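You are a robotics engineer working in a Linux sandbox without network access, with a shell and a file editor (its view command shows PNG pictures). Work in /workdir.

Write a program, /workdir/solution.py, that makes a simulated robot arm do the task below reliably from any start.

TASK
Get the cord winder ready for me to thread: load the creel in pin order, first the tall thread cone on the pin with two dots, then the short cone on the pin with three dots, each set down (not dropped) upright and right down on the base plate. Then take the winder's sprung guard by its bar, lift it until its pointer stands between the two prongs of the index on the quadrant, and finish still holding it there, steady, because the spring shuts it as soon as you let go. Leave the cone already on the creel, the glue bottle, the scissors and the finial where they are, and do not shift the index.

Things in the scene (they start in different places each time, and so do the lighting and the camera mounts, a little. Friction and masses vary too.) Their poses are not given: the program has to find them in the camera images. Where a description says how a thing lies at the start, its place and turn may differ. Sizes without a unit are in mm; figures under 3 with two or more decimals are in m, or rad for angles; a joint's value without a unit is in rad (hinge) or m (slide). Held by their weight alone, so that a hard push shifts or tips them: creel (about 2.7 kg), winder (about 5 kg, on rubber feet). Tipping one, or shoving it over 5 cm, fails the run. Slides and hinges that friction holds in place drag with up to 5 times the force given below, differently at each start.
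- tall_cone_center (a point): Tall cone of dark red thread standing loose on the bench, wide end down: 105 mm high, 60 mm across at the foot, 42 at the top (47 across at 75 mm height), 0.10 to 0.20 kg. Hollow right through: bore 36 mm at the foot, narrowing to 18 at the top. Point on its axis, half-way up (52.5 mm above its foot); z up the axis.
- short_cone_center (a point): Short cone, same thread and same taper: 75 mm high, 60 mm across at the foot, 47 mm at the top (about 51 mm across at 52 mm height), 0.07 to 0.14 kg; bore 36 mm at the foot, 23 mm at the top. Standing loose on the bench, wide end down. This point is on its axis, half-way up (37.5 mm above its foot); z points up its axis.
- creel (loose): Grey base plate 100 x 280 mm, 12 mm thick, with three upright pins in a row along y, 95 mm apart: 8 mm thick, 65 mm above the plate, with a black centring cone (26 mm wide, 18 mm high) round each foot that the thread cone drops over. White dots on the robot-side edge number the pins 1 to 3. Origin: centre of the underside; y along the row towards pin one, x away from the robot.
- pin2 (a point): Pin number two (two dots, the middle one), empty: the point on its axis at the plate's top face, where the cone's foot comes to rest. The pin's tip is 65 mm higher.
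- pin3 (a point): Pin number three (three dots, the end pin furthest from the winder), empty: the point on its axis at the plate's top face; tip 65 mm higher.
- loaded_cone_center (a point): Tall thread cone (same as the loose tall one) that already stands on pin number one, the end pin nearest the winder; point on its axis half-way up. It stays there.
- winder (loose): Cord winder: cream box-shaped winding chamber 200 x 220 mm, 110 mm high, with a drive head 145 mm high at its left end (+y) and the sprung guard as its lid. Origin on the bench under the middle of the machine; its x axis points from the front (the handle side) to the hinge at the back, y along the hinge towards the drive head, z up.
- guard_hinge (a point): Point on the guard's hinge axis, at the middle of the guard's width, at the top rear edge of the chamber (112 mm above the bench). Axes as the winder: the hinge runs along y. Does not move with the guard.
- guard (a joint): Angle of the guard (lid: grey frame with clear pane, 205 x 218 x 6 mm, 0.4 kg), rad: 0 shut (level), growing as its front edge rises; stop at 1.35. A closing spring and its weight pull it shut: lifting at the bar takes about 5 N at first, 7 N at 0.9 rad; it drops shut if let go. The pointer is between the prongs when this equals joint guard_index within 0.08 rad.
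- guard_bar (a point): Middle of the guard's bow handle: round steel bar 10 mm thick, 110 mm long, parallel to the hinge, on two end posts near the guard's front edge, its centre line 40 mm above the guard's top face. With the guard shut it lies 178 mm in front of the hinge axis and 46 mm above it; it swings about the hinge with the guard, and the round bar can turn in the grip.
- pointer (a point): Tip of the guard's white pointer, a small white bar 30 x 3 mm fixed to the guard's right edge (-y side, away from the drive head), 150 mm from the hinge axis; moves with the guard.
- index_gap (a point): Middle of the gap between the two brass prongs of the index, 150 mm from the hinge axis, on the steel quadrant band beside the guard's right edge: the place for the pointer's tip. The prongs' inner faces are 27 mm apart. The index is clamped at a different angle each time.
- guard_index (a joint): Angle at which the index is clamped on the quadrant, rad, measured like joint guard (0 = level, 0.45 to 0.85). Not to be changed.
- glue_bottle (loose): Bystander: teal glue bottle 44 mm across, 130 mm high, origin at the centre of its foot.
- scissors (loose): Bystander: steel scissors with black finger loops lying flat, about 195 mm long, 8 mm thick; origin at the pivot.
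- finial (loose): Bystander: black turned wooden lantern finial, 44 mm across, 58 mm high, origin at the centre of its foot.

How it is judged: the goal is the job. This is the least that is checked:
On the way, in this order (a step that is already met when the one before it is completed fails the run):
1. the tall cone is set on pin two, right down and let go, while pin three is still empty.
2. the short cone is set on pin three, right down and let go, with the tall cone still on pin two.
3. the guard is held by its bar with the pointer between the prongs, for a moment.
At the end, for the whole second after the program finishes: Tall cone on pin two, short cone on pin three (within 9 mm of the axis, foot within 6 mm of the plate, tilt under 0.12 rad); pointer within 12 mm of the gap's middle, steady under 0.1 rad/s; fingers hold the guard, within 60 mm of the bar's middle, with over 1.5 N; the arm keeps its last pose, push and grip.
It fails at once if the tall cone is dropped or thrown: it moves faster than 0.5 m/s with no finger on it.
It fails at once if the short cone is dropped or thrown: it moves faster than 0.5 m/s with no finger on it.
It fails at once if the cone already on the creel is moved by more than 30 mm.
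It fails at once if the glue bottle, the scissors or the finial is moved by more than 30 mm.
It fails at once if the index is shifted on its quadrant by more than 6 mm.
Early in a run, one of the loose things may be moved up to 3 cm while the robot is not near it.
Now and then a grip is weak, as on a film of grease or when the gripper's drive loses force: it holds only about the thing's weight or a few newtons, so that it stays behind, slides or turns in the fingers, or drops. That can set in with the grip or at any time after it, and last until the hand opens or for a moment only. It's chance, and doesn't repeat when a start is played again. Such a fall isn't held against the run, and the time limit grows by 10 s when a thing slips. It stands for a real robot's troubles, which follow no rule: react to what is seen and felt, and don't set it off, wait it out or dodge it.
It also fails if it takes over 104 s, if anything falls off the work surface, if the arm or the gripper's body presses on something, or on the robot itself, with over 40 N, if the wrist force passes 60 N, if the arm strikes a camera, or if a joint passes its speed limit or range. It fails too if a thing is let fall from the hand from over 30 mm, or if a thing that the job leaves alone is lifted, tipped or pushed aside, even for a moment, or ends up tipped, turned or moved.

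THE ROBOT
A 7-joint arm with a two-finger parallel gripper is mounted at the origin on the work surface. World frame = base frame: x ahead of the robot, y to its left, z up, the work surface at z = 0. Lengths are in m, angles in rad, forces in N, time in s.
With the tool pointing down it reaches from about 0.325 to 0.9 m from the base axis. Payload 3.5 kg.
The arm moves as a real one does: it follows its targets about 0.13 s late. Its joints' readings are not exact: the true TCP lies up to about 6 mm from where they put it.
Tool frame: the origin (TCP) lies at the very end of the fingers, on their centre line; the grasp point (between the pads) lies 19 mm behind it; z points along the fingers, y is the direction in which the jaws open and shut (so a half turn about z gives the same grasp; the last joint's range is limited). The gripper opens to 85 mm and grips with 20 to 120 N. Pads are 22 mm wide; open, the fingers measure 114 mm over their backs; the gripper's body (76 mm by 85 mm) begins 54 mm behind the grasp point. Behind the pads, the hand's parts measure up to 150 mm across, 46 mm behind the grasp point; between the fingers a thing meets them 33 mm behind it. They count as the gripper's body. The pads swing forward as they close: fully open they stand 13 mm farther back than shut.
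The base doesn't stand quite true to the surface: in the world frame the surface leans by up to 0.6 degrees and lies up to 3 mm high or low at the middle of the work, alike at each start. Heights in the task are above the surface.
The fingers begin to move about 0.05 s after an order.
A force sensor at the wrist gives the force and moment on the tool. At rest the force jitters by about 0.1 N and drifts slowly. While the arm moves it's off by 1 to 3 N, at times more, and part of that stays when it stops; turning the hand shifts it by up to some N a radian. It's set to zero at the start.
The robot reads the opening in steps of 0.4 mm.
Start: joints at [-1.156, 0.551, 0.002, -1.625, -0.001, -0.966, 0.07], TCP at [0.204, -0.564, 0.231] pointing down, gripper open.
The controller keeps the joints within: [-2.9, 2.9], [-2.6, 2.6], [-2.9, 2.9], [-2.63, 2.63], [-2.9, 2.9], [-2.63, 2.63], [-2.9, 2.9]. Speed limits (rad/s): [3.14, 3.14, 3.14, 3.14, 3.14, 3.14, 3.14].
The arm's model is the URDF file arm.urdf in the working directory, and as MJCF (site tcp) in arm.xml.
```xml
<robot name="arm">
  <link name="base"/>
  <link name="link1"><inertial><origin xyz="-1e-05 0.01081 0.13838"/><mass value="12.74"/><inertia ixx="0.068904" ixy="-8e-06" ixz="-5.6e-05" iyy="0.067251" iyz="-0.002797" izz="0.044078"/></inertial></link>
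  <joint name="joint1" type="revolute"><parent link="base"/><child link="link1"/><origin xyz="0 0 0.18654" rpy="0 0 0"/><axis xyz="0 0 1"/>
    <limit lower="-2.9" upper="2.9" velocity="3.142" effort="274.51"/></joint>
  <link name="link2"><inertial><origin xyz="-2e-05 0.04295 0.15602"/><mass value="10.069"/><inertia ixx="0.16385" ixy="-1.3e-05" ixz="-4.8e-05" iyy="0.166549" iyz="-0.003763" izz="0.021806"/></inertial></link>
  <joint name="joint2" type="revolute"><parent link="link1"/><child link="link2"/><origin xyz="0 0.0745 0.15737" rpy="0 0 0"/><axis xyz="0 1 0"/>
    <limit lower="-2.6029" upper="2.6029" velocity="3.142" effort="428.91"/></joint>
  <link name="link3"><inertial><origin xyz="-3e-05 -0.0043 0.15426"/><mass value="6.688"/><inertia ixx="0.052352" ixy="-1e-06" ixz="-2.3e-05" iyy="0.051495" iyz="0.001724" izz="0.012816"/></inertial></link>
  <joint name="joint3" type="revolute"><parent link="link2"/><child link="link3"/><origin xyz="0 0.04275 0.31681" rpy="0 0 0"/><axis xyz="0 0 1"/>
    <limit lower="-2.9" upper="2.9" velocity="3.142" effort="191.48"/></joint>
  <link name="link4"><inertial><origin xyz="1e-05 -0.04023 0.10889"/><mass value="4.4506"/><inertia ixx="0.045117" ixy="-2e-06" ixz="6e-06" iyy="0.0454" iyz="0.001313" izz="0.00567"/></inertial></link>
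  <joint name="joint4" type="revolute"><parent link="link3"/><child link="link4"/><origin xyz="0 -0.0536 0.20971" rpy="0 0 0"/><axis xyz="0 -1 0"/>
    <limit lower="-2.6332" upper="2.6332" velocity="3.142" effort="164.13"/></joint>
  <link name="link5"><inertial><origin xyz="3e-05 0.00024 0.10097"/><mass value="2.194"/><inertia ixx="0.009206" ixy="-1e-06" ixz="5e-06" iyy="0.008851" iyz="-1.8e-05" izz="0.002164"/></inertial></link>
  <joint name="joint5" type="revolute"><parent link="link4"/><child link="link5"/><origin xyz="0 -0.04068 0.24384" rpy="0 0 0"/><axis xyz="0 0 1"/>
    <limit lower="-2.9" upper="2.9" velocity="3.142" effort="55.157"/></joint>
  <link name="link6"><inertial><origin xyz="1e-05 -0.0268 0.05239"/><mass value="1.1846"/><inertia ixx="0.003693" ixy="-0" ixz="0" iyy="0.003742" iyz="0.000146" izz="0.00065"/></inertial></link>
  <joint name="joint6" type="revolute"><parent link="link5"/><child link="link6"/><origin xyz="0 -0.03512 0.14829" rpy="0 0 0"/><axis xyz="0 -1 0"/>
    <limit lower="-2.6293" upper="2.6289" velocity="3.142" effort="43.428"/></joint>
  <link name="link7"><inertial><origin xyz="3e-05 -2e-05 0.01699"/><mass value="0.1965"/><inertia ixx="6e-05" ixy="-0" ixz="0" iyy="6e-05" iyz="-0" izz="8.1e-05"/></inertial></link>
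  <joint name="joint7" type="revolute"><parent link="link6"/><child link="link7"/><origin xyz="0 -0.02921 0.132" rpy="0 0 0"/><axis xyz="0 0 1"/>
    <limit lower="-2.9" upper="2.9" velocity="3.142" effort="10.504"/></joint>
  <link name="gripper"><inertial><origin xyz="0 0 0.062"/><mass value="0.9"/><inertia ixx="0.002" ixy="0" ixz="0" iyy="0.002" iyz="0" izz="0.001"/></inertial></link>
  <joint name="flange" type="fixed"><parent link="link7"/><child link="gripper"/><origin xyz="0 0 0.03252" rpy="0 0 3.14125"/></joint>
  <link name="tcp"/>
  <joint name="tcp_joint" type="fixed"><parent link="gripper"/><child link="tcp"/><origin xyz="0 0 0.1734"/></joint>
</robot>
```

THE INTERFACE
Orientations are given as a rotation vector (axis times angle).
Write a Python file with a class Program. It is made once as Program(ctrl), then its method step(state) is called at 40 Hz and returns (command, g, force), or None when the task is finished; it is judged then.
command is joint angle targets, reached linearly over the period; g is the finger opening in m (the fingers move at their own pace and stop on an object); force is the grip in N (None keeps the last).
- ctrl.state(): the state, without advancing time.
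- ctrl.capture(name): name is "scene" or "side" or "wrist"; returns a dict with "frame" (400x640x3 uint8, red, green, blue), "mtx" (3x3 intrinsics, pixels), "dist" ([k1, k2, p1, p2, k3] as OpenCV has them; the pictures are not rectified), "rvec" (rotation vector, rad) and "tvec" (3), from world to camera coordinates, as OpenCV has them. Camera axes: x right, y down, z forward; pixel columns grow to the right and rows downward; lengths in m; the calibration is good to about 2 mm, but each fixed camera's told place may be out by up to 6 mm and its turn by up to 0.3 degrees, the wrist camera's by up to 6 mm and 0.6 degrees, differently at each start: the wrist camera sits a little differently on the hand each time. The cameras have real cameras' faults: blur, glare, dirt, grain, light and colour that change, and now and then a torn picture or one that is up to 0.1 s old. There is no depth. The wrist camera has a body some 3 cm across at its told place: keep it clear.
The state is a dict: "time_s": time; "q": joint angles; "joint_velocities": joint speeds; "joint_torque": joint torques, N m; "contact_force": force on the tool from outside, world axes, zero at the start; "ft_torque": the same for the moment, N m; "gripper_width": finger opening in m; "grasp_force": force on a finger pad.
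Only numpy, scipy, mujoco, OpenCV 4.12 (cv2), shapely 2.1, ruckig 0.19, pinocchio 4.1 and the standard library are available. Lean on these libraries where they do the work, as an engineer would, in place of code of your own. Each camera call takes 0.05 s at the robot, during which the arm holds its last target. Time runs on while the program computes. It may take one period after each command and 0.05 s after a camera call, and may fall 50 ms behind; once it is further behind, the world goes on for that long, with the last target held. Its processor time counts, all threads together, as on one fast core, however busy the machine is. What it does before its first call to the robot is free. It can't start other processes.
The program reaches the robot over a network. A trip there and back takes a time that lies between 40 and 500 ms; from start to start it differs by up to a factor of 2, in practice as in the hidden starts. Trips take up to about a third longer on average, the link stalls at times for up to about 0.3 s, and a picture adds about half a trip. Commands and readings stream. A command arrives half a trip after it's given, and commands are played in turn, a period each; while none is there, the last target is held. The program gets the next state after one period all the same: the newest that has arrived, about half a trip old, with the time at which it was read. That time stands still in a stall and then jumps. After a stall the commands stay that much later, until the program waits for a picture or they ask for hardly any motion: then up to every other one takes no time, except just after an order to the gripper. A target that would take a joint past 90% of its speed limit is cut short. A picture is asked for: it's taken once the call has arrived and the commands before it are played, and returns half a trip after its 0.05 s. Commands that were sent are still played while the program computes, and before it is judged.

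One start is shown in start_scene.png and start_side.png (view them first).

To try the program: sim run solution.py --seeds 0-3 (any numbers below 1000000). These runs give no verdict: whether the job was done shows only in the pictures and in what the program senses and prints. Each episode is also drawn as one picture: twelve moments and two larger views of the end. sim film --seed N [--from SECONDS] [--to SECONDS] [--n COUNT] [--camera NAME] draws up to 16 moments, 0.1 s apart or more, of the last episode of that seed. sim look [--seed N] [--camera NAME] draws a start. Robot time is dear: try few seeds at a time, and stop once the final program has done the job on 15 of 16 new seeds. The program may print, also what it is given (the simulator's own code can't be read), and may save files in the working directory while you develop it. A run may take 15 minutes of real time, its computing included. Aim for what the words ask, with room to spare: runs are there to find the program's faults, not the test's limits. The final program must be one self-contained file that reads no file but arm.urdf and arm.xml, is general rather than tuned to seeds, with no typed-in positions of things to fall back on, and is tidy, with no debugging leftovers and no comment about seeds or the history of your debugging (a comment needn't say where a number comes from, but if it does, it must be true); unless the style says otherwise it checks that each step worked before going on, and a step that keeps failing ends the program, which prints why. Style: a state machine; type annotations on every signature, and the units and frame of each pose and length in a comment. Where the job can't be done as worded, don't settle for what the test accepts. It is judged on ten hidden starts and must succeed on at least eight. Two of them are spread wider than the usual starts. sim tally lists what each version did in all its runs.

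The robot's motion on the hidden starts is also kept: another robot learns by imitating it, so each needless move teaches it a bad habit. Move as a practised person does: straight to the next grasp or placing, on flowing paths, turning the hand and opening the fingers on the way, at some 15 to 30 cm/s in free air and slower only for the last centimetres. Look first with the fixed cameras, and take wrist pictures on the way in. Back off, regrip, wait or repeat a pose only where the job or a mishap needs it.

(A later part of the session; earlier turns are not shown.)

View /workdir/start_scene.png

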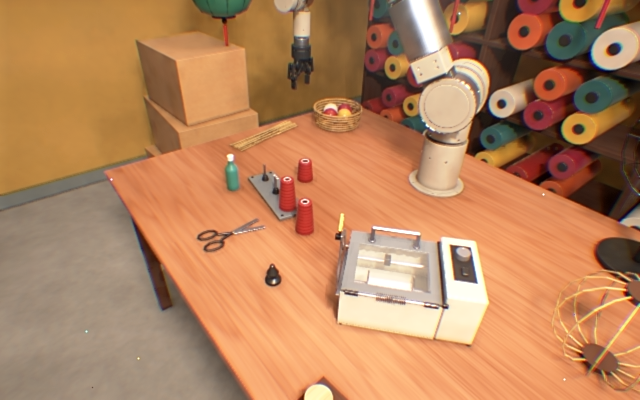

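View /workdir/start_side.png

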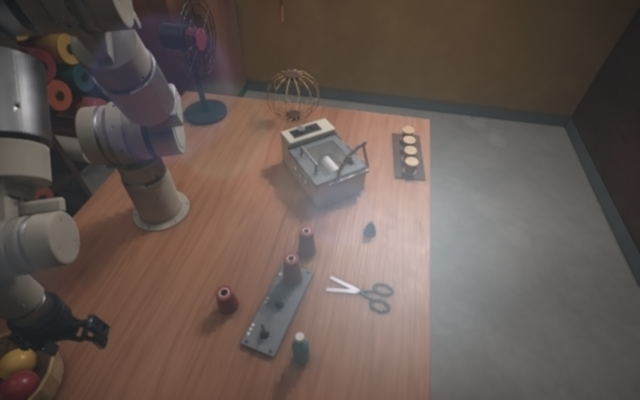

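```bash
cd /workdir; python - <<'E'
s=open('dev/p1.py').read()
# cone model visible from any side
a=s.index('    def edges(self, eye: Array) -> Array:\n        top =');b=s.index('    def height_at')
s=s[:a]+'''    def edges(self, eye: Array) -> Array:
        top = (0, 0, self.height)
        parts = [flanks((0, 0, 0), top, self.foot, self.top, eye)]
        for centre, outer, bore, faces_eye in (((0, 0, 0), self.foot, 18, eye[2] < 0),
                                               (top, self.top, self.bore, eye[2] > self.height * MM)):
            rim = circle(centre, outer, 24)
            if faces_eye:  # the end of the white core shows
                parts += [rim, circle(centre, bore, 16), circle(centre, bore + 3, 16)]
            else:
                parts.append(rim[unit(rim[:, 0, :2]) @ unit(eye[:2]) > -0.05])
        return np.concatenate(parts)

    def lying(self, middle: Array, heading: float) -> Pose:
        """Pose on its side, over middle (m), with its top towards heading (rad)."""
        droop = np.arctan((self.foot - self.top) / self.height)
        r = turn(UP * heading) @ turn((0, np.pi / 2 + droop, 0))
        return Pose(middle - r[:, 2] * (1, 1, 0) * self.height * MM / 2 + UP * self.foot * MM, r)

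'''+s[b:]
s=s.replace('''    def height_at(self, width: float) -> float:
        """Height above the foot (m) at which the cone is width (m) across."""
        return (self.foot * MM - width / 2) * self.height / (self.foot - self.top)
''','''    def slid(self, narrowed: float) -> float:
        """How far (m) it has slid out of fingers whose opening has narrowed by this much (m)."""
        return narrowed / 2 * self.height / (self.foot - self.top)
''')
s=s.replace('BOTTLE_HEIGHT, BOTTLE_RADIUS = 0.130, 0.022  # m\n','')
s=s.replace("from dataclasses import dataclass, replace","from dataclasses import dataclass").replace("from enum import Enum, auto\n","from enum import Enum, auto\nfrom functools import partial\n").replace("from scipy.interpolate import BSpline\n","from scipy.interpolate import BSpline, CubicSpline\nfrom scipy.ndimage import gaussian_filter1d, maximum_filter1d\n")
s=s.replace("np.abs(bearing - yaw) < 1.0","np.abs(bearing - yaw) < 1.25").replace("for yaw in span(1.8, 0.1):","for yaw in span(2.0, 0.1):")
s=s.replace('''def pad_edges(''','''def finial_edges(eye: Array) -> Array:
    """The finial, roughly. Frame: centre of the foot, z up."""
    return np.concatenate([circle((0, 0, 18), 22, 24), circle((0, 0, 54), 5, 8)])


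def pad_edges(''')
# obstacles + things
a=s.index('def cone_evidence')
s=s[:a]+'''def evidence(views: Sequence[View], model: Model, pose: Pose, reach: float) -> tuple[Pose, float]:
    """Where within reach (m) of pose the cameras together put the model, and its support."""
    steps = span(reach, 0.003)
    shifts = grid(steps, steps, [0.0])
    maps = [v.support(placed(v.edges_seen(model, pose), pose), shifts, 0.7) for v in views]
    # Each camera may be out by a step.
    slack = sum(cv2.dilate(m.reshape(len(steps), -1), np.ones((3, 3))).ravel() for m in maps)
    score = slack + 0.2 * sum(maps)
    return Pose(pose.p + shifts[score.argmax()], pose.r), float(score.max())


def refound(view: View, model: Model, pose: Pose, doubt: Sequence[float]) -> tuple[Pose, float]:
    """Fit a thing that is at pose or has been moved up to some 4 cm; return pose and fit."""
    best = view.fit(model, view.search(model, pose, 0.012, 0.002, blur=1.0), doubt)
    if doubt[5]:
        wide = view.search(model, pose, 0.044, 0.004, span(0.12, 0.06))
    else:
        wide = view.search(model, pose, 0.044, 0.002)
    if np.linalg.norm((wide.p - best[0].p)[:2]) > 0.006 or np.abs(wide.r - best[0].r).max() > 0.04:
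        best = max(best, view.fit(model, wide, doubt), key=lambda f: f[1])
    return best


def angle_scores(view: View, model: Model, winder: Pose, angles: Array) -> Array:
    """Support for a part that turns about the guard's hinge, at each of angles (rad)."""
    shifts = np.outer(span(0.002, 0.001), winder.r[:, 1])
    poses = (winder @ swung(a) for a in angles)
    return np.array([view.support(placed(view.edges_seen(model, p), p), shifts, 0.8).max()
                     for p in poses])


# ---------------------------------------------------------------- the scene
# For keeping clear, a thing is a set of balls: rows of x, y, z, radius (m).

def balls(centres: Sequence, radius: float) -> Array:
    """Balls of one radius (mm) at centres (mm)."""
    return np.c_[centres, np.full(len(centres), radius)] * MM


def column(height: float, foot: float, top: float, y: float = 0.0, z: float = 0.0) -> Array:
    """Balls over a tapered column with these radii that stands at (0, y, z), all in mm."""
    rings = [circle((0, y, z + h), np.interp(h, (0, height), (foot, top)) - 3, 14)[:, 0] / MM
             for h in np.linspace(3, height - 3, 7)]
    return balls(np.concatenate(rings + [[(0, y, z + height - 3)]]), 3)


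def creel_balls() -> Array:
    """The plate, the cone on pin one and the other two pins."""
    return np.concatenate([balls(grid(span(44, 22), span(132, 22), [6]), 6),
                           column(TALL.height, TALL.foot, TALL.top, 95, 12),
                           balls(grid([0], [0, -95], np.arange(25, 74, 12)), 4)])


def winder_balls() -> Array:
    """The shut winder, its bar, its quadrant and wherever the index may be."""
    box = grid(np.linspace(-100, 95, 12), np.linspace(-103, 187, 17), np.linspace(22, 112, 5))
    skin = box[(box[:, 2] > 111) | (box[:, 0] < -99) | (box[:, 1] < -102)]
    head = grid(np.linspace(-92, 92, 10), np.linspace(118, 186, 4), [150])
    bar = grid([-78], np.linspace(-55, 55, 12), [158])
    quadrant = [swung(a).to_parent((-r * MM, y * MM, 0)) / MM for a in np.arange(0, 1.5, 0.08)
                for r, y in ((124, -122), (140, -130), (162, -130)) if r < 130 or 0.3 < a < 1.0]
    return np.concatenate([balls(skin, 8), balls(head, 8), balls(bar, 5), balls(quadrant, 5)])


# How far a thing's pose may be out in a wrist picture: along (m) and about (rad) the world axes.
FINE = (0.01, 0.01, 0.004, 0.01, 0.01, 0.05)
FINE_ROUND = (0.01, 0.01, 0.003, 0, 0, 0)
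FINE_FALLEN = (0.01, 0.01, 0.005, 0.05, 0.05, 0.1)


@dataclass(eq=False)
class Thing:
    pose: Pose              # its own frame in the world
    model: Model
    shape: Array            # balls in its own frame
    doubt: Sequence[float]

    @property
    def balls(self) -> Array:
        return np.c_[self.pose.to_parent(self.shape[:, :3]), self.shape[:, 3]]

    @property
    def upright(self) -> bool:
        return self.pose.r[2, 2] > 0.8

    def refit(self, view: View, least: float) -> bool:
        """Take the pose that view shows, if at least this share of the model fits there."""
        pose, share = refound(view, self.model, self.pose, self.doubt)
        print("   refit", getattr(self.model, "__name__", "creel"), pose.p.round(4), ((pose.p - self.pose.p) * 1e3).round(1), round(pose.yaw, 3), pose.r[:, 2].round(3), round(share, 2))  # DEV
        if share >= least:
            self.pose = pose
        return share >= least


@dataclass
class Scene:
    cones: dict[Cone, Thing]
    creel: Thing
    winder: Thing
    bystanders: list[Thing]

    def things(self, but: Thing | None = None) -> list[Thing]:
        every = [*self.cones.values(), self.creel, self.winder, *self.bystanders]
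        return [t for t in every if t is not but]

    def obstacles(self, but: Thing | None = None) -> Array:
        return np.concatenate([t.balls for t in self.things(but)])

    def pin(self, number: int) -> Array:
        """Where (m) the foot of a cone on this pin rests."""
        return self.creel.pose.to_parent(PINS[number])

    def floor(self, point: Array) -> Array:
        """The point (m) under point on which a cone would rest: on the plate or the bench."""
        on_plate = np.all(np.abs(self.creel.pose.to_local(point)[:2]) < (0.05, 0.14))
        return np.r_[point[:2], self.creel.pose.p[2] + PLATE_TOP * on_plate]


def find_scene(views: Sequence[View]) -> Scene | None:
    """Find everything in the fixed cameras' pictures; None if they are not clear."""
    tints = [v.redness() for v in views]
    feet = find_blobs(views, tints, 0.095, 0.026, 3)
    creel, creel_fit, loaded = find_creel(views, feet)
    winder, winder_fit = find_winder(views)
    del feet[loaded]
    options = [[evidence(views, cone.edges, Pose.level(foot), 0.024)
                for cone, foot in zip((TALL, SHORT), order)] for order in (feet, feet[::-1])]
    (tall, tall_fit), (short, short_fit) = max(options, key=lambda o: o[0][1] + o[1][1])
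    print("   survey", round(creel_fit, 2), round(winder_fit, 2), [[round(s, 2) for _, s in o] for o in options], tall.p.round(3), short.p.round(3), creel.p.round(3), winder.p.round(3), round(winder.yaw, 2))  # DEV
    if min(creel_fit, winder_fit) < 0.35 or min(tall_fit, short_fit) < 0.25:
        return None
    bottle = find_blobs(views, [-t for t in tints], 0.1, 0.02, 1)[0]
    taken = shapely.union_all(
        [shapely.MultiPoint(creel.to_parent(PLATE[:, 0])).convex_hull,
         shapely.MultiPoint(winder.to_parent(HOUSING[:, 0])).convex_hull,
         shapely.MultiPoint([tall.p, short.p, bottle]).buffer(0.02)]).buffer(0.025)
    free = WORK_AREA[~shapely.contains_xy(taken, WORK_AREA[:, :2])]
    finial = find_blobs(views, [v.darkness() for v in views], 0.045, 0.018, 1, free)[0]
    return Scene(
        {cone: Thing(pose, cone.edges, column(cone.height, cone.foot, cone.top), FINE_ROUND)
         for cone, pose in ((TALL, tall), (SHORT, short))},
        Thing(creel, creel_edges, creel_balls(), FINE),
        Thing(winder, winder_edges, winder_balls(), FINE),
        [Thing(Pose.level(bottle), bottle_edges, column(130, 24, 18), FINE_ROUND),
         Thing(Pose.level(finial), finial_edges, column(58, 24, 16), FINE_ROUND)])


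def find_fallen(fixed: Sequence[View], wrist: View, scene: Scene, cone: Cone) -> tuple[Pose, float]:
    """Search the bench for a cone that got away, standing or lying; return pose and support."""
    others = [t.pose for c, t in scene.cones.items() if c is not cone]
    outlines = [p.to_parent(column(c.height, c.foot + 4, c.top + 4)[:, :3]) for p, c in zip(
        others + [scene.creel.pose @ Pose.level(PINS[1])], (SHORT if cone is TALL else TALL, TALL))]
    score = np.zeros(len(WORK_AREA))
    for view in fixed:
        tint = view.redness()
        for outline in outlines:
            cv2.fillConvexPoly(tint, cv2.convexHull(np.int32(view.project(outline))), 0.0)
        pixels = np.float32(view.project(WORK_AREA + UP * 0.035))[None]
        score += cv2.remap(cv2.GaussianBlur(tint, (0, 0), 4), pixels, None, cv2.INTER_LINEAR)[0]
    spots = [scene.floor(WORK_AREA[i]) for i in peaks_of(WORK_AREA, score, 2, 0.06)]
    poses = [Pose.level(p) for p in spots + [scene.pin(2), scene.pin(3)]]
    poses += [cone.lying(p, heading) for p in spots for heading in np.arange(24) * np.pi / 12]
    trials = [evidence([*fixed, wrist], cone.edges, pose, 0.03) for pose in poses]
    known = np.array([outline.mean(0) for outline in outlines])
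    middles = [pose.to_parent(UP * cone.height * MM / 2) for pose, _ in trials]
    return max((t for t, m in zip(trials, middles) if np.linalg.norm(known - m, axis=1).min() > 0.045),
               key=lambda t: t[1])
'''
open('dev/p1.py','w').write(s)
E
cat > dev/p2.py <<'E'


# ---------------------------------------------------------------- the arm and its paths

RATE = 40.0        # Hz
PAD_BACK = 0.019   # m from the TCP back to the grasp point
FREE_SPEED = 0.28  # m/s
NEAR_SPEED = 0.16  # m/s, on the way in to a grasp or a pin
JOINT_SPEED = 1.4  # rad/s
CORNERING = 1.0    # m/s^2


class Arm:
    """Kinematics of the TCP. Joint three is left alone, which fixes the elbow."""
    MOVING = [0, 1, 3, 4, 5, 6]

    def __init__(self) -> None:
        self.model = mujoco.MjModel.from_xml_path("arm.xml")
        self.data = mujoco.MjData(self.model)

    def tool(self, q: Array) -> Pose:
        self.data.qpos[:] = q
        mujoco.mj_kinematics(self.model, self.data)
        return Pose(self.data.site_xpos[0].copy(), self.data.site_xmat[0].reshape(3, 3).copy())

    def joints(self, goal: Pose, q: Array) -> Array | None:
        """Joint angles (rad) near q that put the TCP at goal; None if out of reach or range."""
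        q, jacobian = q.copy(), np.zeros((6, 7))
        for _ in range(8):
            now = self.tool(q)
            error = np.r_[goal.p - now.p, cv2.Rodrigues(goal.r @ now.r.T)[0].ravel()]
            if np.abs(error).max() < 2e-5:
                return q if np.all(np.abs(q) < self.model.jnt_range[:, 1] - 0.06) else None
            mujoco.mj_comPos(self.model, self.data)
            mujoco.mj_jacSite(self.model, self.data, jacobian[:3], jacobian[3:], 0)
            q[self.MOVING] += np.linalg.solve(jacobian[:, self.MOVING], error).clip(-0.4, 0.4)
        return None

    def track(self, path: Sequence[Pose], q: Array) -> Array | None:
        """Joint angles (rad) along a path that starts at q; None if the arm cannot follow it."""
        rows = [q]
        for pose in path[1:]:
            q = self.joints(pose, q)
            if q is None or np.abs(q - rows[-1]).max() > 0.3:
                return None
            rows.append(q)
        return np.array(rows)


def pointing_down(yaw: float) -> Array:
    """Tool orientation with the fingers down and the camera's side (tool x) towards yaw (rad)."""
    return turn(UP * yaw) @ np.diag([1.0, -1.0, -1.0])


def backed(tool: Pose, distance: float) -> Pose:
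    """The tool pose drawn back along the fingers by distance (m)."""
    return Pose(tool.p - tool.r[:, 2] * distance, tool.r)


def hand_boxes(opening: float, held: tuple[Cone, Pose] | None = None) -> list:
    """Boxes (mm, tool frame) round the body, the fingers at opening (m) and a held cone."""
    y = opening / 2 / MM
    finger = [((-12, y, -55), (12, y + 15, 0)), ((-20, y, -70), (20, y + 26, -40)),
              ((-20, y, -120), (20, max(y + 33, 65), -55))]
    boxes = [((-38, -43, -175), (38, 43, -72)), *finger,
             *(((a[0], -b[1], a[2]), (b[0], -a[1], b[2])) for a, b in finger)]
    if held:
        cone, pose = held
        ends = pose.to_parent([(0, 0, 0), (0, 0, cone.height * MM)]) / MM
        girth = cone.foot * np.sqrt(np.clip(1 - pose.r[:, 2] ** 2, 0, 1))
        boxes.append((ends.min(0) - girth, ends.max(0) + girth))
    return boxes


# The wrist and its camera (mm, tool frame).
WRIST_BOXES = [((-50, -50, -330), (50, 50, -170)), ((35, -20, -165), (103, 20, -123))]


def clearance(tools: Sequence[Pose], boxes: Sequence, obstacles: Array) -> Array:
    """For each tool pose, the gap (m) from the boxes (mm, tool frame) to the obstacle balls."""
    low, high = np.float32([*boxes, *WRIST_BOXES]).transpose(1, 0, 2) * np.float32(MM)
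    middle, half = (low + high) / 2, (high - low) / 2
    gaps = []
    for tool in tools:
        local = tool.to_local(obstacles[:, :3])
        near = (np.abs(local[:, :2]).max(1) < 0.16) & (local[:, 2] < 0.15)
        outside = np.abs(np.float32(local[near])[:, None] - middle) - half
        distance = np.linalg.norm(np.maximum(outside, 0), axis=2) + np.minimum(outside.max(2), 0)
        wrist_height = (tool.p[2] + middle[-2:] @ tool.r[2] - half[-2:] @ np.abs(tool.r[2])).min()
        gaps.append((distance.min(1) - obstacles[near, 3]).min(initial=min(0.1, wrist_height)))
    return np.array(gaps)


def curve(start: Pose, corners: Sequence[Array], end: Pose,
          straight: tuple[float, float] = (0.0, 0.0)) -> list[Pose]:
    """Evenly spaced tool poses that round the corners (m); the straight (m) ends do not turn."""
    control = np.array([start.p, *corners, end.p])
    degree = min(2, len(control) - 1)
    knots = np.r_[[0] * degree, np.linspace(0, 1, len(control) - degree + 1), [1] * degree]
    spline, t = BSpline(knots, control, degree), np.linspace(0, 1, 400)
    along = np.r_[0, np.cumsum(np.linalg.norm(np.diff(spline(t), axis=0), axis=1) + 1e-9)]
    s = np.linspace(0, along[-1], max(30, int(along[-1] / 0.008)))
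    first, last = np.minimum(straight, 0.35 * s[-1])
    u = np.clip((s - first) / (s[-1] - first - last), 0, 1)
    u = u * u * (3 - 2 * u)
    # Yaw is counted from the arm's own bearing, so it never turns past the last joint's stop.
    bearings = [np.arctan2(e.p[1], e.p[0]) for e in (start, end)]
    yaws = np.interp(u, (0, 1), [b + wrap(e.yaw - b) for b, e in zip(bearings, (start, end))])
    leans = Slerp((0, 1), Rotation.from_matrix([pointing_down(e.yaw).T @ e.r for e in (start, end)]))
    return [Pose(p, pointing_down(yaw) @ lean) for p, yaw, lean in
            zip(spline(np.interp(s, along, t)), yaws, leans(u).as_matrix())]


def transit(start: Pose, end: Pose, boxes: Sequence, obstacles: Array,
            leave: Array, arrive: float = 0.0) -> list[Pose]:
    """The lowest arch that keeps clear; it sets off along leave (m) and ends arrive (m) down."""
    ends = clearance([start, end], boxes, obstacles) - 0.004
    a, b = start.p + leave, end.p + UP * arrive
    best: tuple[float, list[Pose]] | None = None
    for lift in (0.0, 0.02, 0.04, 0.06, 0.09, 0.12, 0.16, 0.2):
        top = max(a[2], b[2]) + lift
        corners = [np.r_[a[:2], top], np.r_[b[:2], top]] if lift else [b] * (arrive > 0)
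        if leave.any() and (not lift or np.linalg.norm(leave[:2]) > 0.005):
            corners.insert(0, a)
        path = curve(start, corners, end, (np.linalg.norm(leave), arrive))
        away = np.array([[np.linalg.norm((t.p - e.p)[:2]) for e in (start, end)] for t in path[::2]])
        wanted = np.minimum((ends + 0.3 * away).min(1), 0.03)
        slack = float((clearance(path[::2], boxes, obstacles) - wanted).min())
        if best is None or slack > best[0]:
            best = slack, path
        if slack >= 0:
            break
    return best[1]


def schedule(path: Sequence[Pose], q: Array, speed: float, landing: float) -> Array:
    """Joint targets (rad), one per tick, at speed (m/s): slower in bends, landing (m/s) at the end."""
    chords = np.diff([pose.p for pose in path], axis=0)
    lengths = np.linalg.norm(chords, axis=1) + 1e-7
    bend = np.linalg.norm(np.gradient(unit(chords), axis=0), axis=1) / lengths
    to_go = lengths[::-1].cumsum()[::-1]
    allowed = np.minimum(np.sqrt(CORNERING / (bend + 1e-6)), landing + 4.0 * to_go).clip(0.02, speed)
    seconds = np.maximum(lengths / allowed, np.abs(np.diff(q, axis=0)).max(1) / JOINT_SPEED)
    seconds = gaussian_filter1d(maximum_filter1d(seconds, 3), 1.5, mode="nearest")
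    # Ruckig adds the smooth start and stop, on a path stretched where it must be slow.
    s = np.r_[0, seconds.cumsum()] * speed
    request, motion = ruckig.InputParameter(1), ruckig.Trajectory(1)
    request.target_position, request.max_velocity = [s[-1]], [speed]
    request.max_acceleration, request.max_jerk = [0.9], [6.0]
    ruckig.Ruckig(1).calculate(request, motion)
    ticks = np.arange(1, np.ceil(motion.duration * RATE) + 1) / RATE
    return CubicSpline(s, q)([motion.at_time(min(t, motion.duration))[0][0] for t in ticks])


# ---------------------------------------------------------------- the job

class Step(Enum):
    SURVEY = auto()
    REACH_CONE = auto()
    GRASP_CONE = auto()
    CARRY = auto()
    SET_DOWN = auto()
    FIND_CONE = auto()
    STAND_UP = auto()
    REACH_BAR = auto()
    GRASP_BAR = auto()
    LIFT_GUARD = auto()
    CHECK_POINTER = auto()
    DONE = auto()


class GiveUp(Exception):
    """The job cannot go on; the message says why."""


Moves = Generator[Command, None, Any]
Test = Callable[[], bool]

JOBS = ((TALL, 2), (SHORT, 3))  # each cone and its pin, in order
TRIES = 4                       # like failures that end the program
GRIP = 40.0                     # N
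FIRM_GRIP = 80.0                # N, on a cone that slides or is held crosswise
GRIP_DEPTH = 0.040              # m from the TCP up to the top of a standing cone
CONE_OPENING = 0.076            # m, on the way in
BAR_OPENING = 0.040             # m, on the way in
LET_GO = 0.016                  # m by which the fingers open to release a cone
BUMP = 15.0                     # N of unexpected force that stops a move
TOUCH = 3.5                     # N that show a cone's foot has landed
SAG = 0.025                     # rad by which the arm gives way to the guard's spring
ON_MARK = 0.03                  # rad, pointer to index
ANGLES = np.arange(0.39, 0.92, 0.006)  # rad, where the index is looked for


def never() -> bool:
    return False


class Program:
    """State machine. Each state is a generator that yields commands and returns the next state."""

    def __init__(self, ctrl: Any) -> None:
        self.ctrl = ctrl
        self.arm = Arm()
        self.state: dict[str, Any] = ctrl.state()
        self.q = np.array(self.state["q"], float)  # joint targets, rad
        self.opening, self.grip = 0.085, GRIP      # the gripper's order: m, N
        self.scene: Scene | None = None
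        self.mount: Pose | None = None   # the wrist camera in the tool frame, as told
        self.mount_shift = np.zeros(3)   # m, tool frame: from its told to its true place
        self.jobs = list(JOBS)
        self.held: Pose | None = None    # the held cone in the tool frame
        self.grip_width = 0.0            # m, the opening that held belongs to
        self.back_off = 0.0              # m the fingers must withdraw to be free of a thing
        self.index_scores = np.zeros(len(ANGLES))
        self.angle = 0.0                 # rad, the guard angle that the hand's target stands for
        self.aim = 0.0                   # rad, the same, to go to
        self.failures: dict[str, int] = {}
        self.moves = self.run()

    def step(self, state: dict[str, Any]) -> Command | None:
        self.state = state
        return next(self.moves, None)

    def run(self) -> Moves:
        states = {
            Step.SURVEY: self.survey, Step.REACH_CONE: self.reach_cone,
            Step.GRASP_CONE: self.grasp_cone, Step.CARRY: self.carry,
            Step.SET_DOWN: self.set_down, Step.FIND_CONE: self.find_cone,
            Step.STAND_UP: self.stand_up, Step.REACH_BAR: self.reach_bar,
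            Step.GRASP_BAR: self.grasp_bar, Step.LIFT_GUARD: self.lift_guard,
            Step.CHECK_POINTER: self.check_pointer}
        step = Step.SURVEY
        try:
            while step is not Step.DONE:
                print(f"{self.state['time_s']:5.1f} s  {step.name}")
                step = yield from states[step]()
            print("Done: the creel is loaded and the guard is held at the index.")
        except GiveUp as reason:
            print(f"Stopped in {step.name}: {reason}.")

    def failed(self, what: str, then: Step) -> Step:
        """Count a failure and name the state that deals with it, or give up."""
        print(f"         {what}")
        self.failures[what] = self.failures.get(what, 0) + 1
        if self.failures[what] >= TRIES:
            raise GiveUp(f"{what}, {TRIES} times")
        return then

    # ------------------------------------------------------------ what is known and felt

    @property
    def target(self) -> Pose:
        """Where the TCP is told to be."""
        return self.arm.tool(self.q)

    @property
    def tool(self) -> Pose:
        """Where the joint readings put the TCP."""
        return self.arm.tool(np.array(self.state["q"]))

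    @property
    def force(self) -> Array:
        """Force on the tool (N, world axes)."""
        return np.array(self.state["contact_force"], float)

    @property
    def width(self) -> float:
        """The fingers' opening (m)."""
        return float(self.state["gripper_width"])

    @property
    def cone(self) -> Cone:
        """The cone whose turn it is."""
        return self.jobs[0][0]

    @property
    def loose(self) -> Thing:
        """That cone in the scene."""
        return self.scene.cones[self.cone]

    @property
    def pin(self) -> Array:
        """Where (m) that cone's foot belongs."""
        return self.scene.pin(self.jobs[0][1])

    def boxes(self, opening: float) -> list:
        return hand_boxes(opening, (self.cone, self.held) if self.held else None)

    def bump_test(self) -> Test:
        """A test for force that is not there now."""
        rest = self.force
        return lambda: bool(np.linalg.norm(self.force - rest) > BUMP)

    def cone_lost(self) -> bool:
        """Whether the held cone is gone; one that is only sliding is gripped harder."""
        if self.width < self.grip_width - 0.001:
            self.grip = FIRM_GRIP
        return self.width < 2 * self.cone.top * MM - 0.004

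    def bar_lost(self) -> bool:
        return not 0.005 < self.width < 0.02

    # ------------------------------------------------------------ looking

    def fixed_views(self) -> list[View]:
        return [View(self.ctrl.capture(name)) for name in ("scene", "side")]

    def wrist_view(self) -> View:
        """A wrist picture, with the corrected camera pose and what the hand hides of it."""
        shot = self.ctrl.capture("wrist")
        tool = told_camera(shot) @ self.mount.inverse()
        view = View(shot, tool @ Pose(self.mount.p + self.mount_shift, self.mount.r))
        view.hand = tool, self.boxes(self.width)
        return view

    def calibrate_wrist(self) -> None:
        """Find from the open pads how far the wrist camera sits from its told place."""
        view, tool = View(self.ctrl.capture("wrist")), self.tool
        self.mount = tool.inverse() @ view.camera
        pads, share = view.fit(pad_edges, view.search(pad_edges, tool, 0.009, 0.001, blur=1.0),
                               (0.004, 0.004, 0.002, 0, 0, 0), (3, 2, 2))
        if share > 0.3:
            self.mount_shift = -tool.to_local(pads.p)
        print("   mount", self.mount_shift.round(4), round(share, 2))  # DEV

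    def check_neighbours(self, wrist: View, tool: Pose, opening: float, skip: Sequence[Thing]) -> None:
        """Look again at whatever would be in the way of the hand at tool, had it been moved."""
        fixed = None
        for thing in self.scene.things():
            if thing in skip or clearance([tool], hand_boxes(opening), thing.balls)[0] > 0.04:
                continue
            if wrist.shows(thing.model, thing.pose) and thing.refit(wrist, 0.55):
                continue
            fixed = fixed or View(self.ctrl.capture("scene"))
            pose, share = refound(fixed, thing.model, thing.pose, ROUGH[:5] + thing.doubt[5:])
            print("   neighbour", ((pose.p - thing.pose.p) * 1e3).round(1), round(share, 2))  # DEV
            if share > 0.45 and np.linalg.norm(pose.p - thing.pose.p) > 0.012:
                thing.pose = pose

    def refit_held(self, view: View) -> None:
        """Bring held up to date: how far the cone has slid, and how it sits between the pads."""
        slid = self.cone.slid(self.grip_width - self.width)
        if self.grip == FIRM_GRIP:
            slid -= self.cone.slid(0.0005)  # the pads give a little more
        if slid > 0.003:
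            self.held = Pose(self.held.p - self.held.r[:, 2] * slid, self.held.r)
        self.grip_width = self.width
        tool, boxes = view.hand
        view.hand = tool, boxes[:-1]
        guess = view.search(self.cone.edges, tool @ self.held, 0.01, 0.001, blur=1.0)
        pose, share = view.fit(self.cone.edges, guess, (0.005, 0.005, 0.003, 0.05, 0.05, 0), (6, 4, 3, 2))
        print("   held", ((pose.p - (tool @ self.held).p) * 1e3).round(1), pose.r[:, 2].round(3), round(share, 2), round(slid, 4))  # DEV
        if share > 0.55:
            self.held = tool.inverse() @ pose
        view.hand = tool, self.boxes(self.width)

    # ------------------------------------------------------------ moving

    def order(self) -> Command:
        return self.q.copy(), self.opening, self.grip

    def wait(self, seconds: float, until: Test = never) -> Moves:
        """Hold still; return whether until came true within seconds."""
        for _ in range(round(seconds * RATE)):
            if until():
                return True
            yield self.order()
        return False

    def settle(self) -> Moves:
        """Let the arm catch up with its target, so that a picture is sharp."""
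        yield from self.wait(0.175)

    def follow(self, path: Sequence[Pose], speed: float = FREE_SPEED, landing: float = FREE_SPEED,
               trouble: Test = never, opening: float | None = None) -> Moves:
        """Run along path; return False if trouble stopped it.

        The fingers go to opening (m) as soon as they are free of what they last held.
        """
        track = self.arm.track(path, self.q)
        if track is None:
            raise GiveUp(f"the arm cannot reach {path[-1].p.round(3)}")
        free_after, self.back_off = self.back_off, 0.0
        stride = np.zeros(7)
        for q in schedule(path, track, speed, landing):
            if trouble():
                for share in (0.8, 0.6, 0.4, 0.2):
                    self.q = self.q + share * stride
                    yield self.order()
                return False
            stride, self.q = q - self.q, q
            if opening is not None and np.linalg.norm(self.target.p - path[0].p) >= free_after:
                self.opening = opening
            yield self.order()
        return True

    def path_to(self, goal: Pose, opening: float) -> list[Pose]:
        """A clear way for the empty hand, whose fingers go to opening (m)."""
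        start = self.target
        widest = self.opening if self.back_off else max(opening, self.opening)
        return transit(start, goal, hand_boxes(widest), self.scene.obstacles(),
                       -start.r[:, 2] * self.back_off)

    def reach(self, goal: Pose, opening: float) -> Moves:
        """Take the empty hand to goal and let it settle; return False after a bump."""
        path = self.path_to(goal, opening)
        if not (yield from self.follow(path, trouble=self.bump_test(), opening=opening)):
            yield from self.withdraw(0.04)
            return False
        yield from self.settle()
        return True

    def withdraw(self, distance: float) -> Moves:
        """Go straight up to distance (m) above where the hand is."""
        up = Pose(self.tool.p + UP * distance, self.target.r)
        yield from self.follow(curve(self.target, [], up), NEAR_SPEED)

    def move_in(self, grasp: Pose, depth: float) -> Moves:
        """Line up with grasp and go the last depth (m) straight; return False after a bump."""
        corners = [backed(grasp, d).p for d in (depth + 0.02, depth)]
        arrived = yield from self.follow(curve(self.target, corners, grasp, (0, depth)),
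                                         NEAR_SPEED, 0.08, self.bump_test())
        self.back_off = depth + 0.01
        return arrived

    def close_fingers(self, grip: float, thinnest: float, thickest: float) -> Moves:
        """Grip with grip (N); return whether the fingers press on a thing this thick (m)."""
        self.opening, self.grip = 0.0, grip
        start = self.width
        since, width = self.state["time_s"], start

        def stopped() -> bool:
            nonlocal since, width
            if abs(self.width - width) > 0.0005:
                since, width = self.state["time_s"], self.width
            patience = 0.04 if self.state["grasp_force"] > 0.6 * grip else 0.3
            return width < start - 0.003 and self.state["time_s"] - since > patience

        yield from self.wait(2.0, stopped)
        self.grip_width = self.width
        print("   grip", self.width, round(self.state["grasp_force"], 1), self.force.round(1))  # DEV
        return thinnest < self.width < thickest and self.state["grasp_force"] > 0.3 * grip

    def open_fingers(self, opening: float) -> Moves:
        """Open to opening (m) and wait until the fingers are seen to have let go."""
        clear = min(self.width + 0.004, opening - 0.002)
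        self.opening, self.grip, self.held = opening, GRIP, None
        if not (yield from self.wait(2.0, lambda: self.width > clear)):
            raise GiveUp("the fingers do not open")

    def seat(self, foot: Array, tool: Pose) -> Pose:
        """The tool pose, turned much like tool, that stands the held cone on foot (m)."""
        axis = (tool @ self.held).r[:, 2]
        lean = np.arccos(min(axis[2], 1.0))
        r = turn(unit(np.cross(axis, UP)) * lean) @ tool.r if lean > 0.04 else tool.r
        return Pose(foot - r @ self.held.p, r)

    def lower(self, seat: Pose, straight: float) -> Moves:
        """Lower the held cone to seat, straight (m) down at last, until its foot is felt to land.

        Return how far (m) above seat it landed, or None if it was lost or nothing was felt.
        """
        rest = self.force[2]
        corners = [seat.p + UP * d for d in (straight + 0.01, straight)]
        for press in np.arange(0.0015, 0.012, 0.003):
            goal = Pose(seat.p - UP * press, seat.r)
            yield from self.follow(curve(self.target, corners, goal, (0, straight)),
                                   NEAR_SPEED, 0.02, lambda: self.force[2] - rest > 2 * TOUCH
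                                   or self.cone_lost())
            landed = yield from self.wait(0.55, lambda: self.force[2] - rest > TOUCH or self.cone_lost())
            if self.cone_lost():
                return None
            if landed:
                print("   touch", round(self.tool.p[2] - seat.p[2], 4), (self.force - rest * UP).round(1), self.width)  # DEV
                return float(self.tool.p[2] - seat.p[2])
            corners = []
        return None

    def release(self) -> Moves:
        """Let go of the landed cone."""
        self.back_off = GRIP_DEPTH + 0.01
        yield from self.open_fingers(self.width + LET_GO)

    # ------------------------------------------------------------ choosing poses

    def best_yaw(self, tcp: Array, opening: float, liked: float) -> float:
        """The yaw (rad) nearest to liked at which the hand has room with its TCP at tcp (m)."""
        turns = span(np.pi * 0.7, np.pi / 20)
        room = clearance([Pose(tcp, pointing_down(liked + t)) for t in turns],
                         hand_boxes(opening), self.scene.obstacles(but=self.loose))
        room[np.abs(wrap(liked + turns - np.arctan2(tcp[1], tcp[0]))) > 2.6] = -1  # the last joint
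        return float(liked + turns[np.argmax(np.minimum(room, 0.03) - 0.008 * np.abs(turns))])

    def top_grasp(self, liked: float) -> Pose:
        """Tool pose that takes the standing cone from above, at a yaw near liked (rad)."""
        tcp = self.loose.pose.to_parent(UP * (self.cone.height * MM - GRIP_DEPTH))
        return Pose(tcp, pointing_down(self.best_yaw(tcp, CONE_OPENING, liked)))

    def slant_grasps(self) -> list[Pose]:
        """Tool poses that take the lying cone near its top, the hand leaning over that end."""
        pose, grasps = self.loose.pose, []
        axis = pose.r[:, 2]
        jaws = unit(np.cross(UP, axis))
        spot = pose.to_parent(UP * (self.cone.height * MM - 0.02))
        for lean, side in itertools.product((0.8, 0.6, 1.0, 0.4), (1, -1)):
            z = -np.sin(lean) * axis - np.cos(lean) * np.cross(axis, jaws)
            tool = Pose(spot + z * PAD_BACK, np.stack([np.cross(side * jaws, z), side * jaws, z], 1))
            lowest = tool.p[2] - 0.011 * abs(tool.r[2, 0]) - self.scene.floor(spot)[2]
            grasps.append(backed(tool, max(0.0, 0.004 - lowest) / -z[2]))
        return grasps

    def effort(self, path: Sequence[Pose]) -> float:
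        """The farthest any joint travels (rad) on path; infinite if the arm cannot follow it."""
        track = self.arm.track(path, self.q)
        return np.inf if track is None else float(np.abs(np.diff(track, axis=0)).sum(0).max())

    def slant_grasp(self) -> Pose:
        """Of the slant grasps, one that has room and is easy to get to."""
        obstacles = self.scene.obstacles(but=self.loose)

        def cost(grasp: Pose) -> float:
            room = clearance([grasp, backed(grasp, 0.04), backed(grasp, 0.08)],
                             hand_boxes(CONE_OPENING), obstacles).min()
            way = curve(self.target, [backed(grasp, 0.15).p], grasp)
            return np.inf if room < 0.002 else self.effort(way) - 200 * min(room, 0.02)

        costs = [cost(grasp) + 0.1 * i for i, grasp in enumerate(self.slant_grasps())]
        if np.isinf(min(costs)):
            raise GiveUp(f"there is no room to take hold of the fallen {self.cone.name}")
        return self.slant_grasps()[int(np.argmin(costs))]

    def standing_place(self) -> tuple[Array, Pose]:
        """A free spot (m) near the hand and the tool pose that stands the held cone there."""
        start, obstacles = self.target, self.scene.obstacles(but=self.loose)
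        spots = bench_points(0.03)
        room = KDTree(obstacles[:, :2]).query(spots[:, :2])[0]
        spots = spots[(room > 0.09) & (np.abs(np.linalg.norm(spots, axis=1) - 0.52) < 0.12)]
        level = pointing_down(start.yaw)
        for i in peaks_of(spots, -np.linalg.norm(spots - start.p, axis=1), 6, 0.07):
            foot = self.scene.floor(spots[i])
            upright = self.seat(foot, Pose(foot, level)).r
            for swing in sorted(span(np.pi, np.pi / 6), key=abs):
                seat = self.seat(foot, Pose(foot, turn(UP * swing) @ upright))
                room = clearance([seat, backed(seat, 0.06)], hand_boxes(CONE_OPENING), obstacles).min()
                way = curve(start, [start.p + UP * 0.12, seat.p + UP * 0.12], seat, (0.04, 0.04))
                if room > 0.025 and self.effort(way) < 3.5:
                    return foot, seat
        raise GiveUp(f"there is no room to stand the {self.cone.name} up")

    def bar_pose(self, angle: float) -> Pose:
        """Tool pose on the bar with the guard at angle (rad): fingers down, camera by the index."""
        winder = self.scene.winder.pose
        bar = (winder @ swung(angle)).to_parent(BAR)
        return Pose(bar - UP * PAD_BACK, pointing_down(winder.yaw - np.pi / 2))

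    # ------------------------------------------------------------ states: the cones

    def survey(self) -> Moves:
        """Calibrate the wrist camera and find everything with the fixed ones."""
        yield self.order()
        self.calibrate_wrist()
        self.scene = find_scene(self.fixed_views())
        if self.scene is None:
            return self.failed("the fixed cameras do not show every thing", Step.SURVEY)
        return Step.REACH_CONE

    def reach_cone(self) -> Moves:
        """Go to just short of the cone and find it in the wrist camera."""
        loose, name = self.loose, self.cone.name
        grasp = (self.top_grasp(self.scene.creel.pose.yaw - np.pi / 2) if loose.upright
                 else self.slant_grasp())
        if not (yield from self.reach(backed(grasp, GRIP_DEPTH + 0.04), CONE_OPENING)):
            return self.failed(f"the hand met something on its way to the {name}", Step.FIND_CONE)
        view = self.wrist_view()
        if not loose.refit(view, 0.4):
            return self.failed(f"the {name} is not where it was seen", Step.FIND_CONE)
        if loose.upright and np.linalg.norm(loose.pose.p - self.pin) < 0.007:
            return self.next_job()  # it has slipped right down its own pin
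        self.check_neighbours(view, grasp, CONE_OPENING, [loose])
        return Step.GRASP_CONE

    def grasp_cone(self) -> Moves:
        """Bring the fingers round the cone's top end and grip it."""
        cone, loose, hover = self.cone, self.loose, self.target
        grasp = (self.top_grasp(hover.yaw) if loose.upright
                 else max(self.slant_grasps(), key=lambda g: np.sum(g.r * hover.r)))
        if not (yield from self.move_in(grasp, GRIP_DEPTH)):
            yield from self.withdraw(0.07)
            return self.failed(f"the hand met something by the {cone.name}", Step.FIND_CONE)
        grip = GRIP if loose.upright else FIRM_GRIP
        if not (yield from self.close_fingers(grip, 2 * cone.top * MM - 0.003, 2 * cone.foot * MM)):
            yield from self.open_fingers(CONE_OPENING)
            return self.failed(f"the fingers have no hold on the {cone.name}", Step.REACH_CONE)
        self.held = grasp.inverse() @ loose.pose
        if loose.upright and min(np.linalg.norm((loose.pose.p - self.scene.pin(n))[:2]) for n in (2, 3)) < 0.02:
            yield from self.withdraw(PIN_TOP)
        return Step.CARRY if loose.upright else Step.STAND_UP

    def carry_to(self, goal: Pose) -> Moves:
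        """Take the held cone to goal and let it settle; return False if it got away."""
        path = transit(self.target, goal, self.boxes(self.width),
                       self.scene.obstacles(but=self.loose), UP * 0.03)
        bumped = self.bump_test()
        arrived = yield from self.follow(path, trouble=lambda: self.cone_lost() or bumped())
        yield from self.settle()
        if not arrived and not self.cone_lost():
            yield from self.withdraw(0.04)
            self.failed(f"the {self.cone.name} met something on its way", Step.CARRY)
            return (yield from self.carry_to(goal))
        return not self.cone_lost()

    def slipped(self) -> Step:
        return self.failed(f"the {self.cone.name} slipped from the fingers", Step.FIND_CONE)

    def carry(self) -> Moves:
        """Take the cone to just above its pin; find the creel and the cone in the wrist camera."""
        tcp = self.pin + UP * self.held.p[2]
        opening = self.width + LET_GO
        down = Pose(tcp, pointing_down(
            self.best_yaw(tcp, opening, self.scene.creel.pose.yaw - np.pi / 2)))
        if not (yield from self.carry_to(backed(down, PIN_TOP + 0.022))):
            return self.slipped()
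        while True:
            view = self.wrist_view()
            self.refit_held(view)
            if self.scene.creel.refit(view, 0.45):
                break
            self.failed("the creel is not clear in the wrist picture", Step.CARRY)
            yield from self.withdraw(0.03)
            yield from self.settle()
        self.check_neighbours(view, down, opening, [self.scene.creel, *self.scene.cones.values()])
        return Step.SET_DOWN

    def set_down(self) -> Moves:
        """Lower the cone over its pin until the plate is felt, then let go."""
        yaw = self.best_yaw(self.pin + UP * self.held.p[2], self.width + LET_GO, self.target.yaw)
        seat = self.seat(self.pin, Pose(self.pin, turn(UP * wrap(yaw - self.target.yaw)) @ self.target.r))
        miss = yield from self.lower(seat, PIN_TOP - PLATE_TOP + 0.008)
        if self.cone_lost():
            return self.slipped()
        if miss is None or miss - max(0.0, self.cone.slid(self.grip_width - self.width)) > 0.005:
            yield from self.withdraw(max(0.01, seat.p[2] + PIN_TOP + 0.01 - self.tool.p[2]))
            return self.failed(f"the {self.cone.name} did not go right down", Step.CARRY)
        yield from self.release()
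        self.loose.pose = Pose.level(self.pin)
        return self.next_job()

    def next_job(self) -> Step:
        del self.jobs[0]
        self.scene.creel.model = partial(creel_edges, loaded=(1, 2) if self.jobs else (1, 2, 3))
        return Step.REACH_CONE if self.jobs else Step.REACH_BAR

    def find_cone(self) -> Moves:
        """After a mishap: look with all three cameras for where and how the cone has come to rest."""
        self.opening, self.grip, self.held = CONE_OPENING, GRIP, None
        if self.tool.p[2] < 0.14:
            yield from self.withdraw(0.16 - self.tool.p[2])
        yield from self.wait(0.4)
        pose, support = find_fallen(self.fixed_views(), self.wrist_view(), self.scene, self.cone)
        print("   fallen", pose.p.round(3), pose.r[:, 2].round(2), round(support, 2))  # DEV
        if support < 0.5:
            yield from self.withdraw(0.05)
            return self.failed(f"the {self.cone.name} is not to be seen", Step.FIND_CONE)
        self.loose.pose = pose
        if self.loose.upright:
            self.loose.pose = Pose.level(self.scene.floor(pose.p))
        self.loose.doubt = FINE_ROUND if self.loose.upright else FINE_FALLEN
        return Step.REACH_CONE

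    def stand_up(self) -> Moves:
        """Turn the cone that was picked up lying upright, and stand it on a free spot."""
        foot, seat = self.standing_place()
        if not (yield from self.carry_to(Pose(seat.p + UP * 0.06, seat.r))):
            return self.slipped()
        self.refit_held(self.wrist_view())
        miss = yield from self.lower(self.seat(foot, self.target), 0.025)
        if self.cone_lost():
            return self.slipped()
        if miss is None:
            raise GiveUp(f"the bench is not felt under the {self.cone.name}")
        yield from self.release()
        self.loose.pose, self.loose.doubt = Pose.level(foot), FINE_ROUND
        return Step.REACH_CONE

    # ------------------------------------------------------------ states: the guard

    def reach_bar(self) -> Moves:
        """Go to above the bar; find the winder and its index in the wrist camera."""
        higher = 0.03 * self.failures.get(NO_WINDER, 0)
        if not (yield from self.reach(backed(self.bar_pose(0.0), 0.085 + higher), BAR_OPENING)):
            return self.failed("the hand met something on its way to the bar", Step.REACH_BAR)
        view = self.wrist_view()
        if not self.scene.winder.refit(view, 0.4):
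            return self.failed(NO_WINDER, Step.REACH_BAR)
        self.index_scores += angle_scores(view, index_edges, self.scene.winder.pose, ANGLES)
        print("   index", round(self.index, 3), self.index_scores.max().round(2), self.index_scores[np.abs(ANGLES - self.index) > 0.06].max().round(2))  # DEV
        return Step.GRASP_BAR

    @property
    def index(self) -> float:
        """The index's angle (rad) by all wrist pictures so far."""
        return float(ANGLES[self.index_scores.argmax()])

    def grasp_bar(self) -> Moves:
        """Come down astride the bar and grip it."""
        if not (yield from self.move_in(self.bar_pose(0.0), 0.035)):
            return self.failed("the hand met something by the bar", Step.REACH_BAR)
        if not (yield from self.close_fingers(GRIP, 0.006, 0.014)):
            yield from self.open_fingers(BAR_OPENING)
            return self.failed("the fingers have no hold on the bar", Step.REACH_BAR)
        self.angle, self.aim = 0.0, self.index + SAG
        return Step.LIFT_GUARD

    def guard_slipped(self) -> Moves:
        yield from self.open_fingers(BAR_OPENING)
        return self.failed("the bar slipped from the fingers", Step.REACH_BAR)

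    def lift_guard(self) -> Moves:
        """Swing the guard about its hinge to the angle aimed at."""
        rest = self.force
        arc = [self.bar_pose(a) for a in np.linspace(self.angle, self.aim, 30)]
        arrived = yield from self.follow(
            arc, 0.13, 0.05, lambda: self.bar_lost() or np.linalg.norm(self.force - rest) > 2.5 * BUMP)
        yield from self.wait(0.3, self.bar_lost)
        if self.bar_lost():
            return (yield from self.guard_slipped())
        if not arrived:
            raise GiveUp("the guard is jammed")
        self.angle = self.aim
        return Step.CHECK_POINTER

    def check_pointer(self) -> Moves:
        """See that the pointer stands between the prongs and feel that it stays; else aim again."""
        view, winder, before = self.wrist_view(), self.scene.winder.pose, self.force
        self.index_scores += angle_scores(view, index_edges, winder, ANGLES)
        angles = np.r_[0.0, self.angle + np.arange(-0.24, 0.08, 0.006)]
        scores = angle_scores(view, guard_edges, winder, angles)
        guard = float(angles[scores.argmax()])
        print("   check", round(self.angle, 3), "index", round(self.index, 3), self.index_scores.max().round(2), self.index_scores[np.abs(ANGLES - self.index) > 0.06].max().round(2), "guard", round(guard, 3), scores.max().round(2), scores[np.abs(angles - guard) > 0.04].max().round(2), self.force.round(1), self.width)  # DEV
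        moved = yield from self.wait(
            0.3, lambda: self.bar_lost() or np.linalg.norm(self.force - before) > 3.0)
        if self.bar_lost() or guard == 0.0:
            return (yield from self.guard_slipped())
        if moved or min(scores.max(), self.index_scores.max()) < 0.1:
            return self.failed("the pointer is not plain and steady", Step.CHECK_POINTER)
        if abs(self.index - guard) > ON_MARK:
            self.aim = self.angle + self.index - guard
            return self.failed("the pointer is off the middle of the gap", Step.LIFT_GUARD)
        return Step.DONE
E
python - <<'E'
s=open('/workdir/dev/p1.py').read()
s=s.replace("from scipy.spatial.transform","from scipy.spatial import KDTree\nfrom scipy.spatial.transform")
s=s.replace('''    def support(self''','''    def in_frame(self, pixels: Array) -> Array:
        return np.all((pixels > 4) & (pixels < np.array(self.rgb.shape[1::-1]) - 5), 1)

    def shows(self, model: Model, pose: Pose) -> bool:
        """Whether most of the thing is in the picture."""
        seen = self.in_frame(self.project(pose.to_parent(self.edges_seen(model, pose)[:, 0])))
        return bool(seen.sum() > 0.6 * len(model(pose.to_local(self.camera.p))))

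    def support(self''')
s=s.replace("inside = np.all((at > 4) & (at < np.array(self.rgb.shape[1::-1]) - 5), 1)","inside = self.in_frame(at)")
open('/workdir/dev/p1.py','w').write(s)
s=open('/workdir/dev/p2.py').read()
s=s.replace('''index is looked for
''','''index is looked for
NO_WINDER = "the winder is not clear in the wrist picture"
''')
open('/workdir/dev/p2.py','w').write(s)
s=open('/workdir/dev/logtail.py').read()
a=s.index("dict(vars(p.scene)");b=s.index(" if p.scene else None")
s=s[:a]+"dict(zip(('tall','short','creel','winder','bottle','finial'),[(t.pose.p,t.pose.r) for t in p.scene.things()]))"+s[b:]
open('/workdir/dev/logtail.py','w').write(s)
s=open('/workdir/dev/dry.py').read()
s=s.replace("    P=S.Program(C())","    S.Program.refit_held=lambda s,v:None\n    S.angle_scores=lambda v,m,w,A:np.exp(-((A-.7)/.02)**2)\n    P=S.Program(C())").replace("f[2]=6","f[2]=5")
open('/workdir/dev/dry.py','w').write(s)
E
cat dev/p1.py dev/p2.py > solution.py; rm dev/p2.py; mv dev/p1.py dev/p1_old.py; sed -i 's/from p1 import/sys.path.insert(0,".")\nfrom solution import/' dev/t1.py
export OMP_NUM_THREADS=1 OPENBLAS_NUM_THREADS=1; python dev/dry.py 0; python dev/dry.py 1 2 3 4 5 6 7 8 9 10 11 | grep -E "ticks|Stop|neigh|Error"
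```

```text
  0.0 s  SURVEY
   mount [ 0.0018 -0.002   0.0038] 0.68
   survey 0.76 0.57 [[1.02, 0.96], [0.52, 0.51]] [0.512 0.039 0.   ] [ 0.383 -0.276  0.   ] [ 0.63  -0.181  0.   ] [0.491 0.267 0.   ] 0.58
  0.0 s  REACH_CONE
   refit edges [0.512 0.039 0.   ] [0. 0. 0.] 0.0 [0. 0. 1.] 1.0
  3.1 s  GRASP_CONE
   grip 0.05 40.0 [0. 0. 0.]
  4.1 s  CARRY
   refit creel_edges [ 0.6304 -0.1812  0.    ] [0. 0. 0.] -0.03 [0. 0. 1.] 1.0
  6.2 s  SET_DOWN
   touch -0.0015 [0. 0. 5.] 0.05
  7.5 s  REACH_CONE
   refit edges [ 0.383 -0.276  0.   ] [0. 0. 0.] 0.0 [0. 0. 1.] 1.0
  9.5 s  GRASP_CONE
   grip 0.05 40.0 [0. 0. 0.]
 10.5 s  CARRY
   refit creel [ 0.6304 -0.1812  0.    ] [0. 0. 0.] -0.03 [0. 0. 1.] 1.0
 12.4 s  SET_DOWN
   touch -0.0015 [0. 0. 5.] 0.05
 13.7 s  REACH_BAR
   refit winder_edges [0.4907 0.2672 0.    ] [0. 0. 0.] 0.581 [0. 0. 1.] 1.0
   index 0.702 0.99 0.0
 16.8 s  GRASP_BAR
   grip 0.01 40.0 [0. 0. 0.]
 17.8 s  LIFT_GUARD
 19.5 s  CHECK_POINTER
   check 0.727 index 0.702 1.98 0.0 guard 0.697 0.98 0.02 [0. 0. 0.] 0.01
Done: the creel is loaded and the guard is held at the index.
ticks 793 vmax [0.64 0.48 0.   0.76 0.   0.76 0.88] amax [2.56 2.08 0.   3.2  0.   2.56 1.92] slow [1.72 0.03 0.05 0.03 0.05 0.03 0.03 0.04]
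ticks 704 vmax [0.52 0.44 0.   0.8  0.   0.72 1.16] amax [2.24 2.08 0.   3.2  0.   2.24 3.52] slow [1.22 0.03 0.03 0.03]
ticks 744 vmax [0.6  0.44 0.   0.8  0.   0.76 1.04] amax [2.24 2.24 0.   3.2  0.   2.4  2.72] slow [1.18 0.03 0.04 0.04]
ticks 729 vmax [0.6  0.52 0.   0.8  0.   0.84 1.08] amax [2.24 2.56 0.   3.2  0.16 2.72 2.88] slow [1.18 0.03 0.03 0.03]
ticks 727 vmax [0.6  0.44 0.   0.76 0.   0.76 1.  ] amax [2.4  2.24 0.   3.04 0.   2.4  2.24] slow [1.64 0.03 0.03]
ticks 696 vmax [0.56 0.52 0.   0.68 0.   0.76 1.36] amax [2.24 2.24 0.   2.24 0.   2.4  5.92] slow [1.17 0.04 0.03 0.03 0.03 0.03]
ticks 742 vmax [0.64 0.44 0.   0.84 0.   0.76 0.96] amax [2.56 2.4  0.   3.36 0.   2.56 2.24] slow [1.17 0.03 0.03]
ticks 735 vmax [0.52 0.4  0.   0.56 0.   0.6  0.96] amax [2.24 1.76 0.   2.4  0.   2.08 2.56] slow [1.14 0.03 0.03 0.03]
ticks 711 vmax [0.6  0.56 0.   0.76 0.   0.84 0.96] amax [2.56 2.4  0.   2.56 0.16 2.72 3.04] slow [1.12 0.03 0.03 0.03]
ticks 721 vmax [0.64 0.44 0.   0.8  0.   0.8  0.84] amax [2.24 2.4  0.   3.36 0.   2.56 2.4 ] slow [1.43 0.03 0.03 0.04 0.03 0.03 0.03 0.04]
   neighbour [0. 0. 0.] 1.0
ticks 724 vmax [0.52 0.52 0.   0.8  0.   0.76 0.84] amax [1.92 2.24 0.   3.04 0.   2.4  2.24] slow [1.2  0.04 0.03 0.03 0.04]
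ticks 722 vmax [0.6  0.56 0.   0.52 0.   0.72 1.32] amax [2.24 2.08 0.   1.76 0.16 2.4  4.32] slow [1.16 0.03 0.03 0.05 0.03 0.07 0.03 0.04]
```

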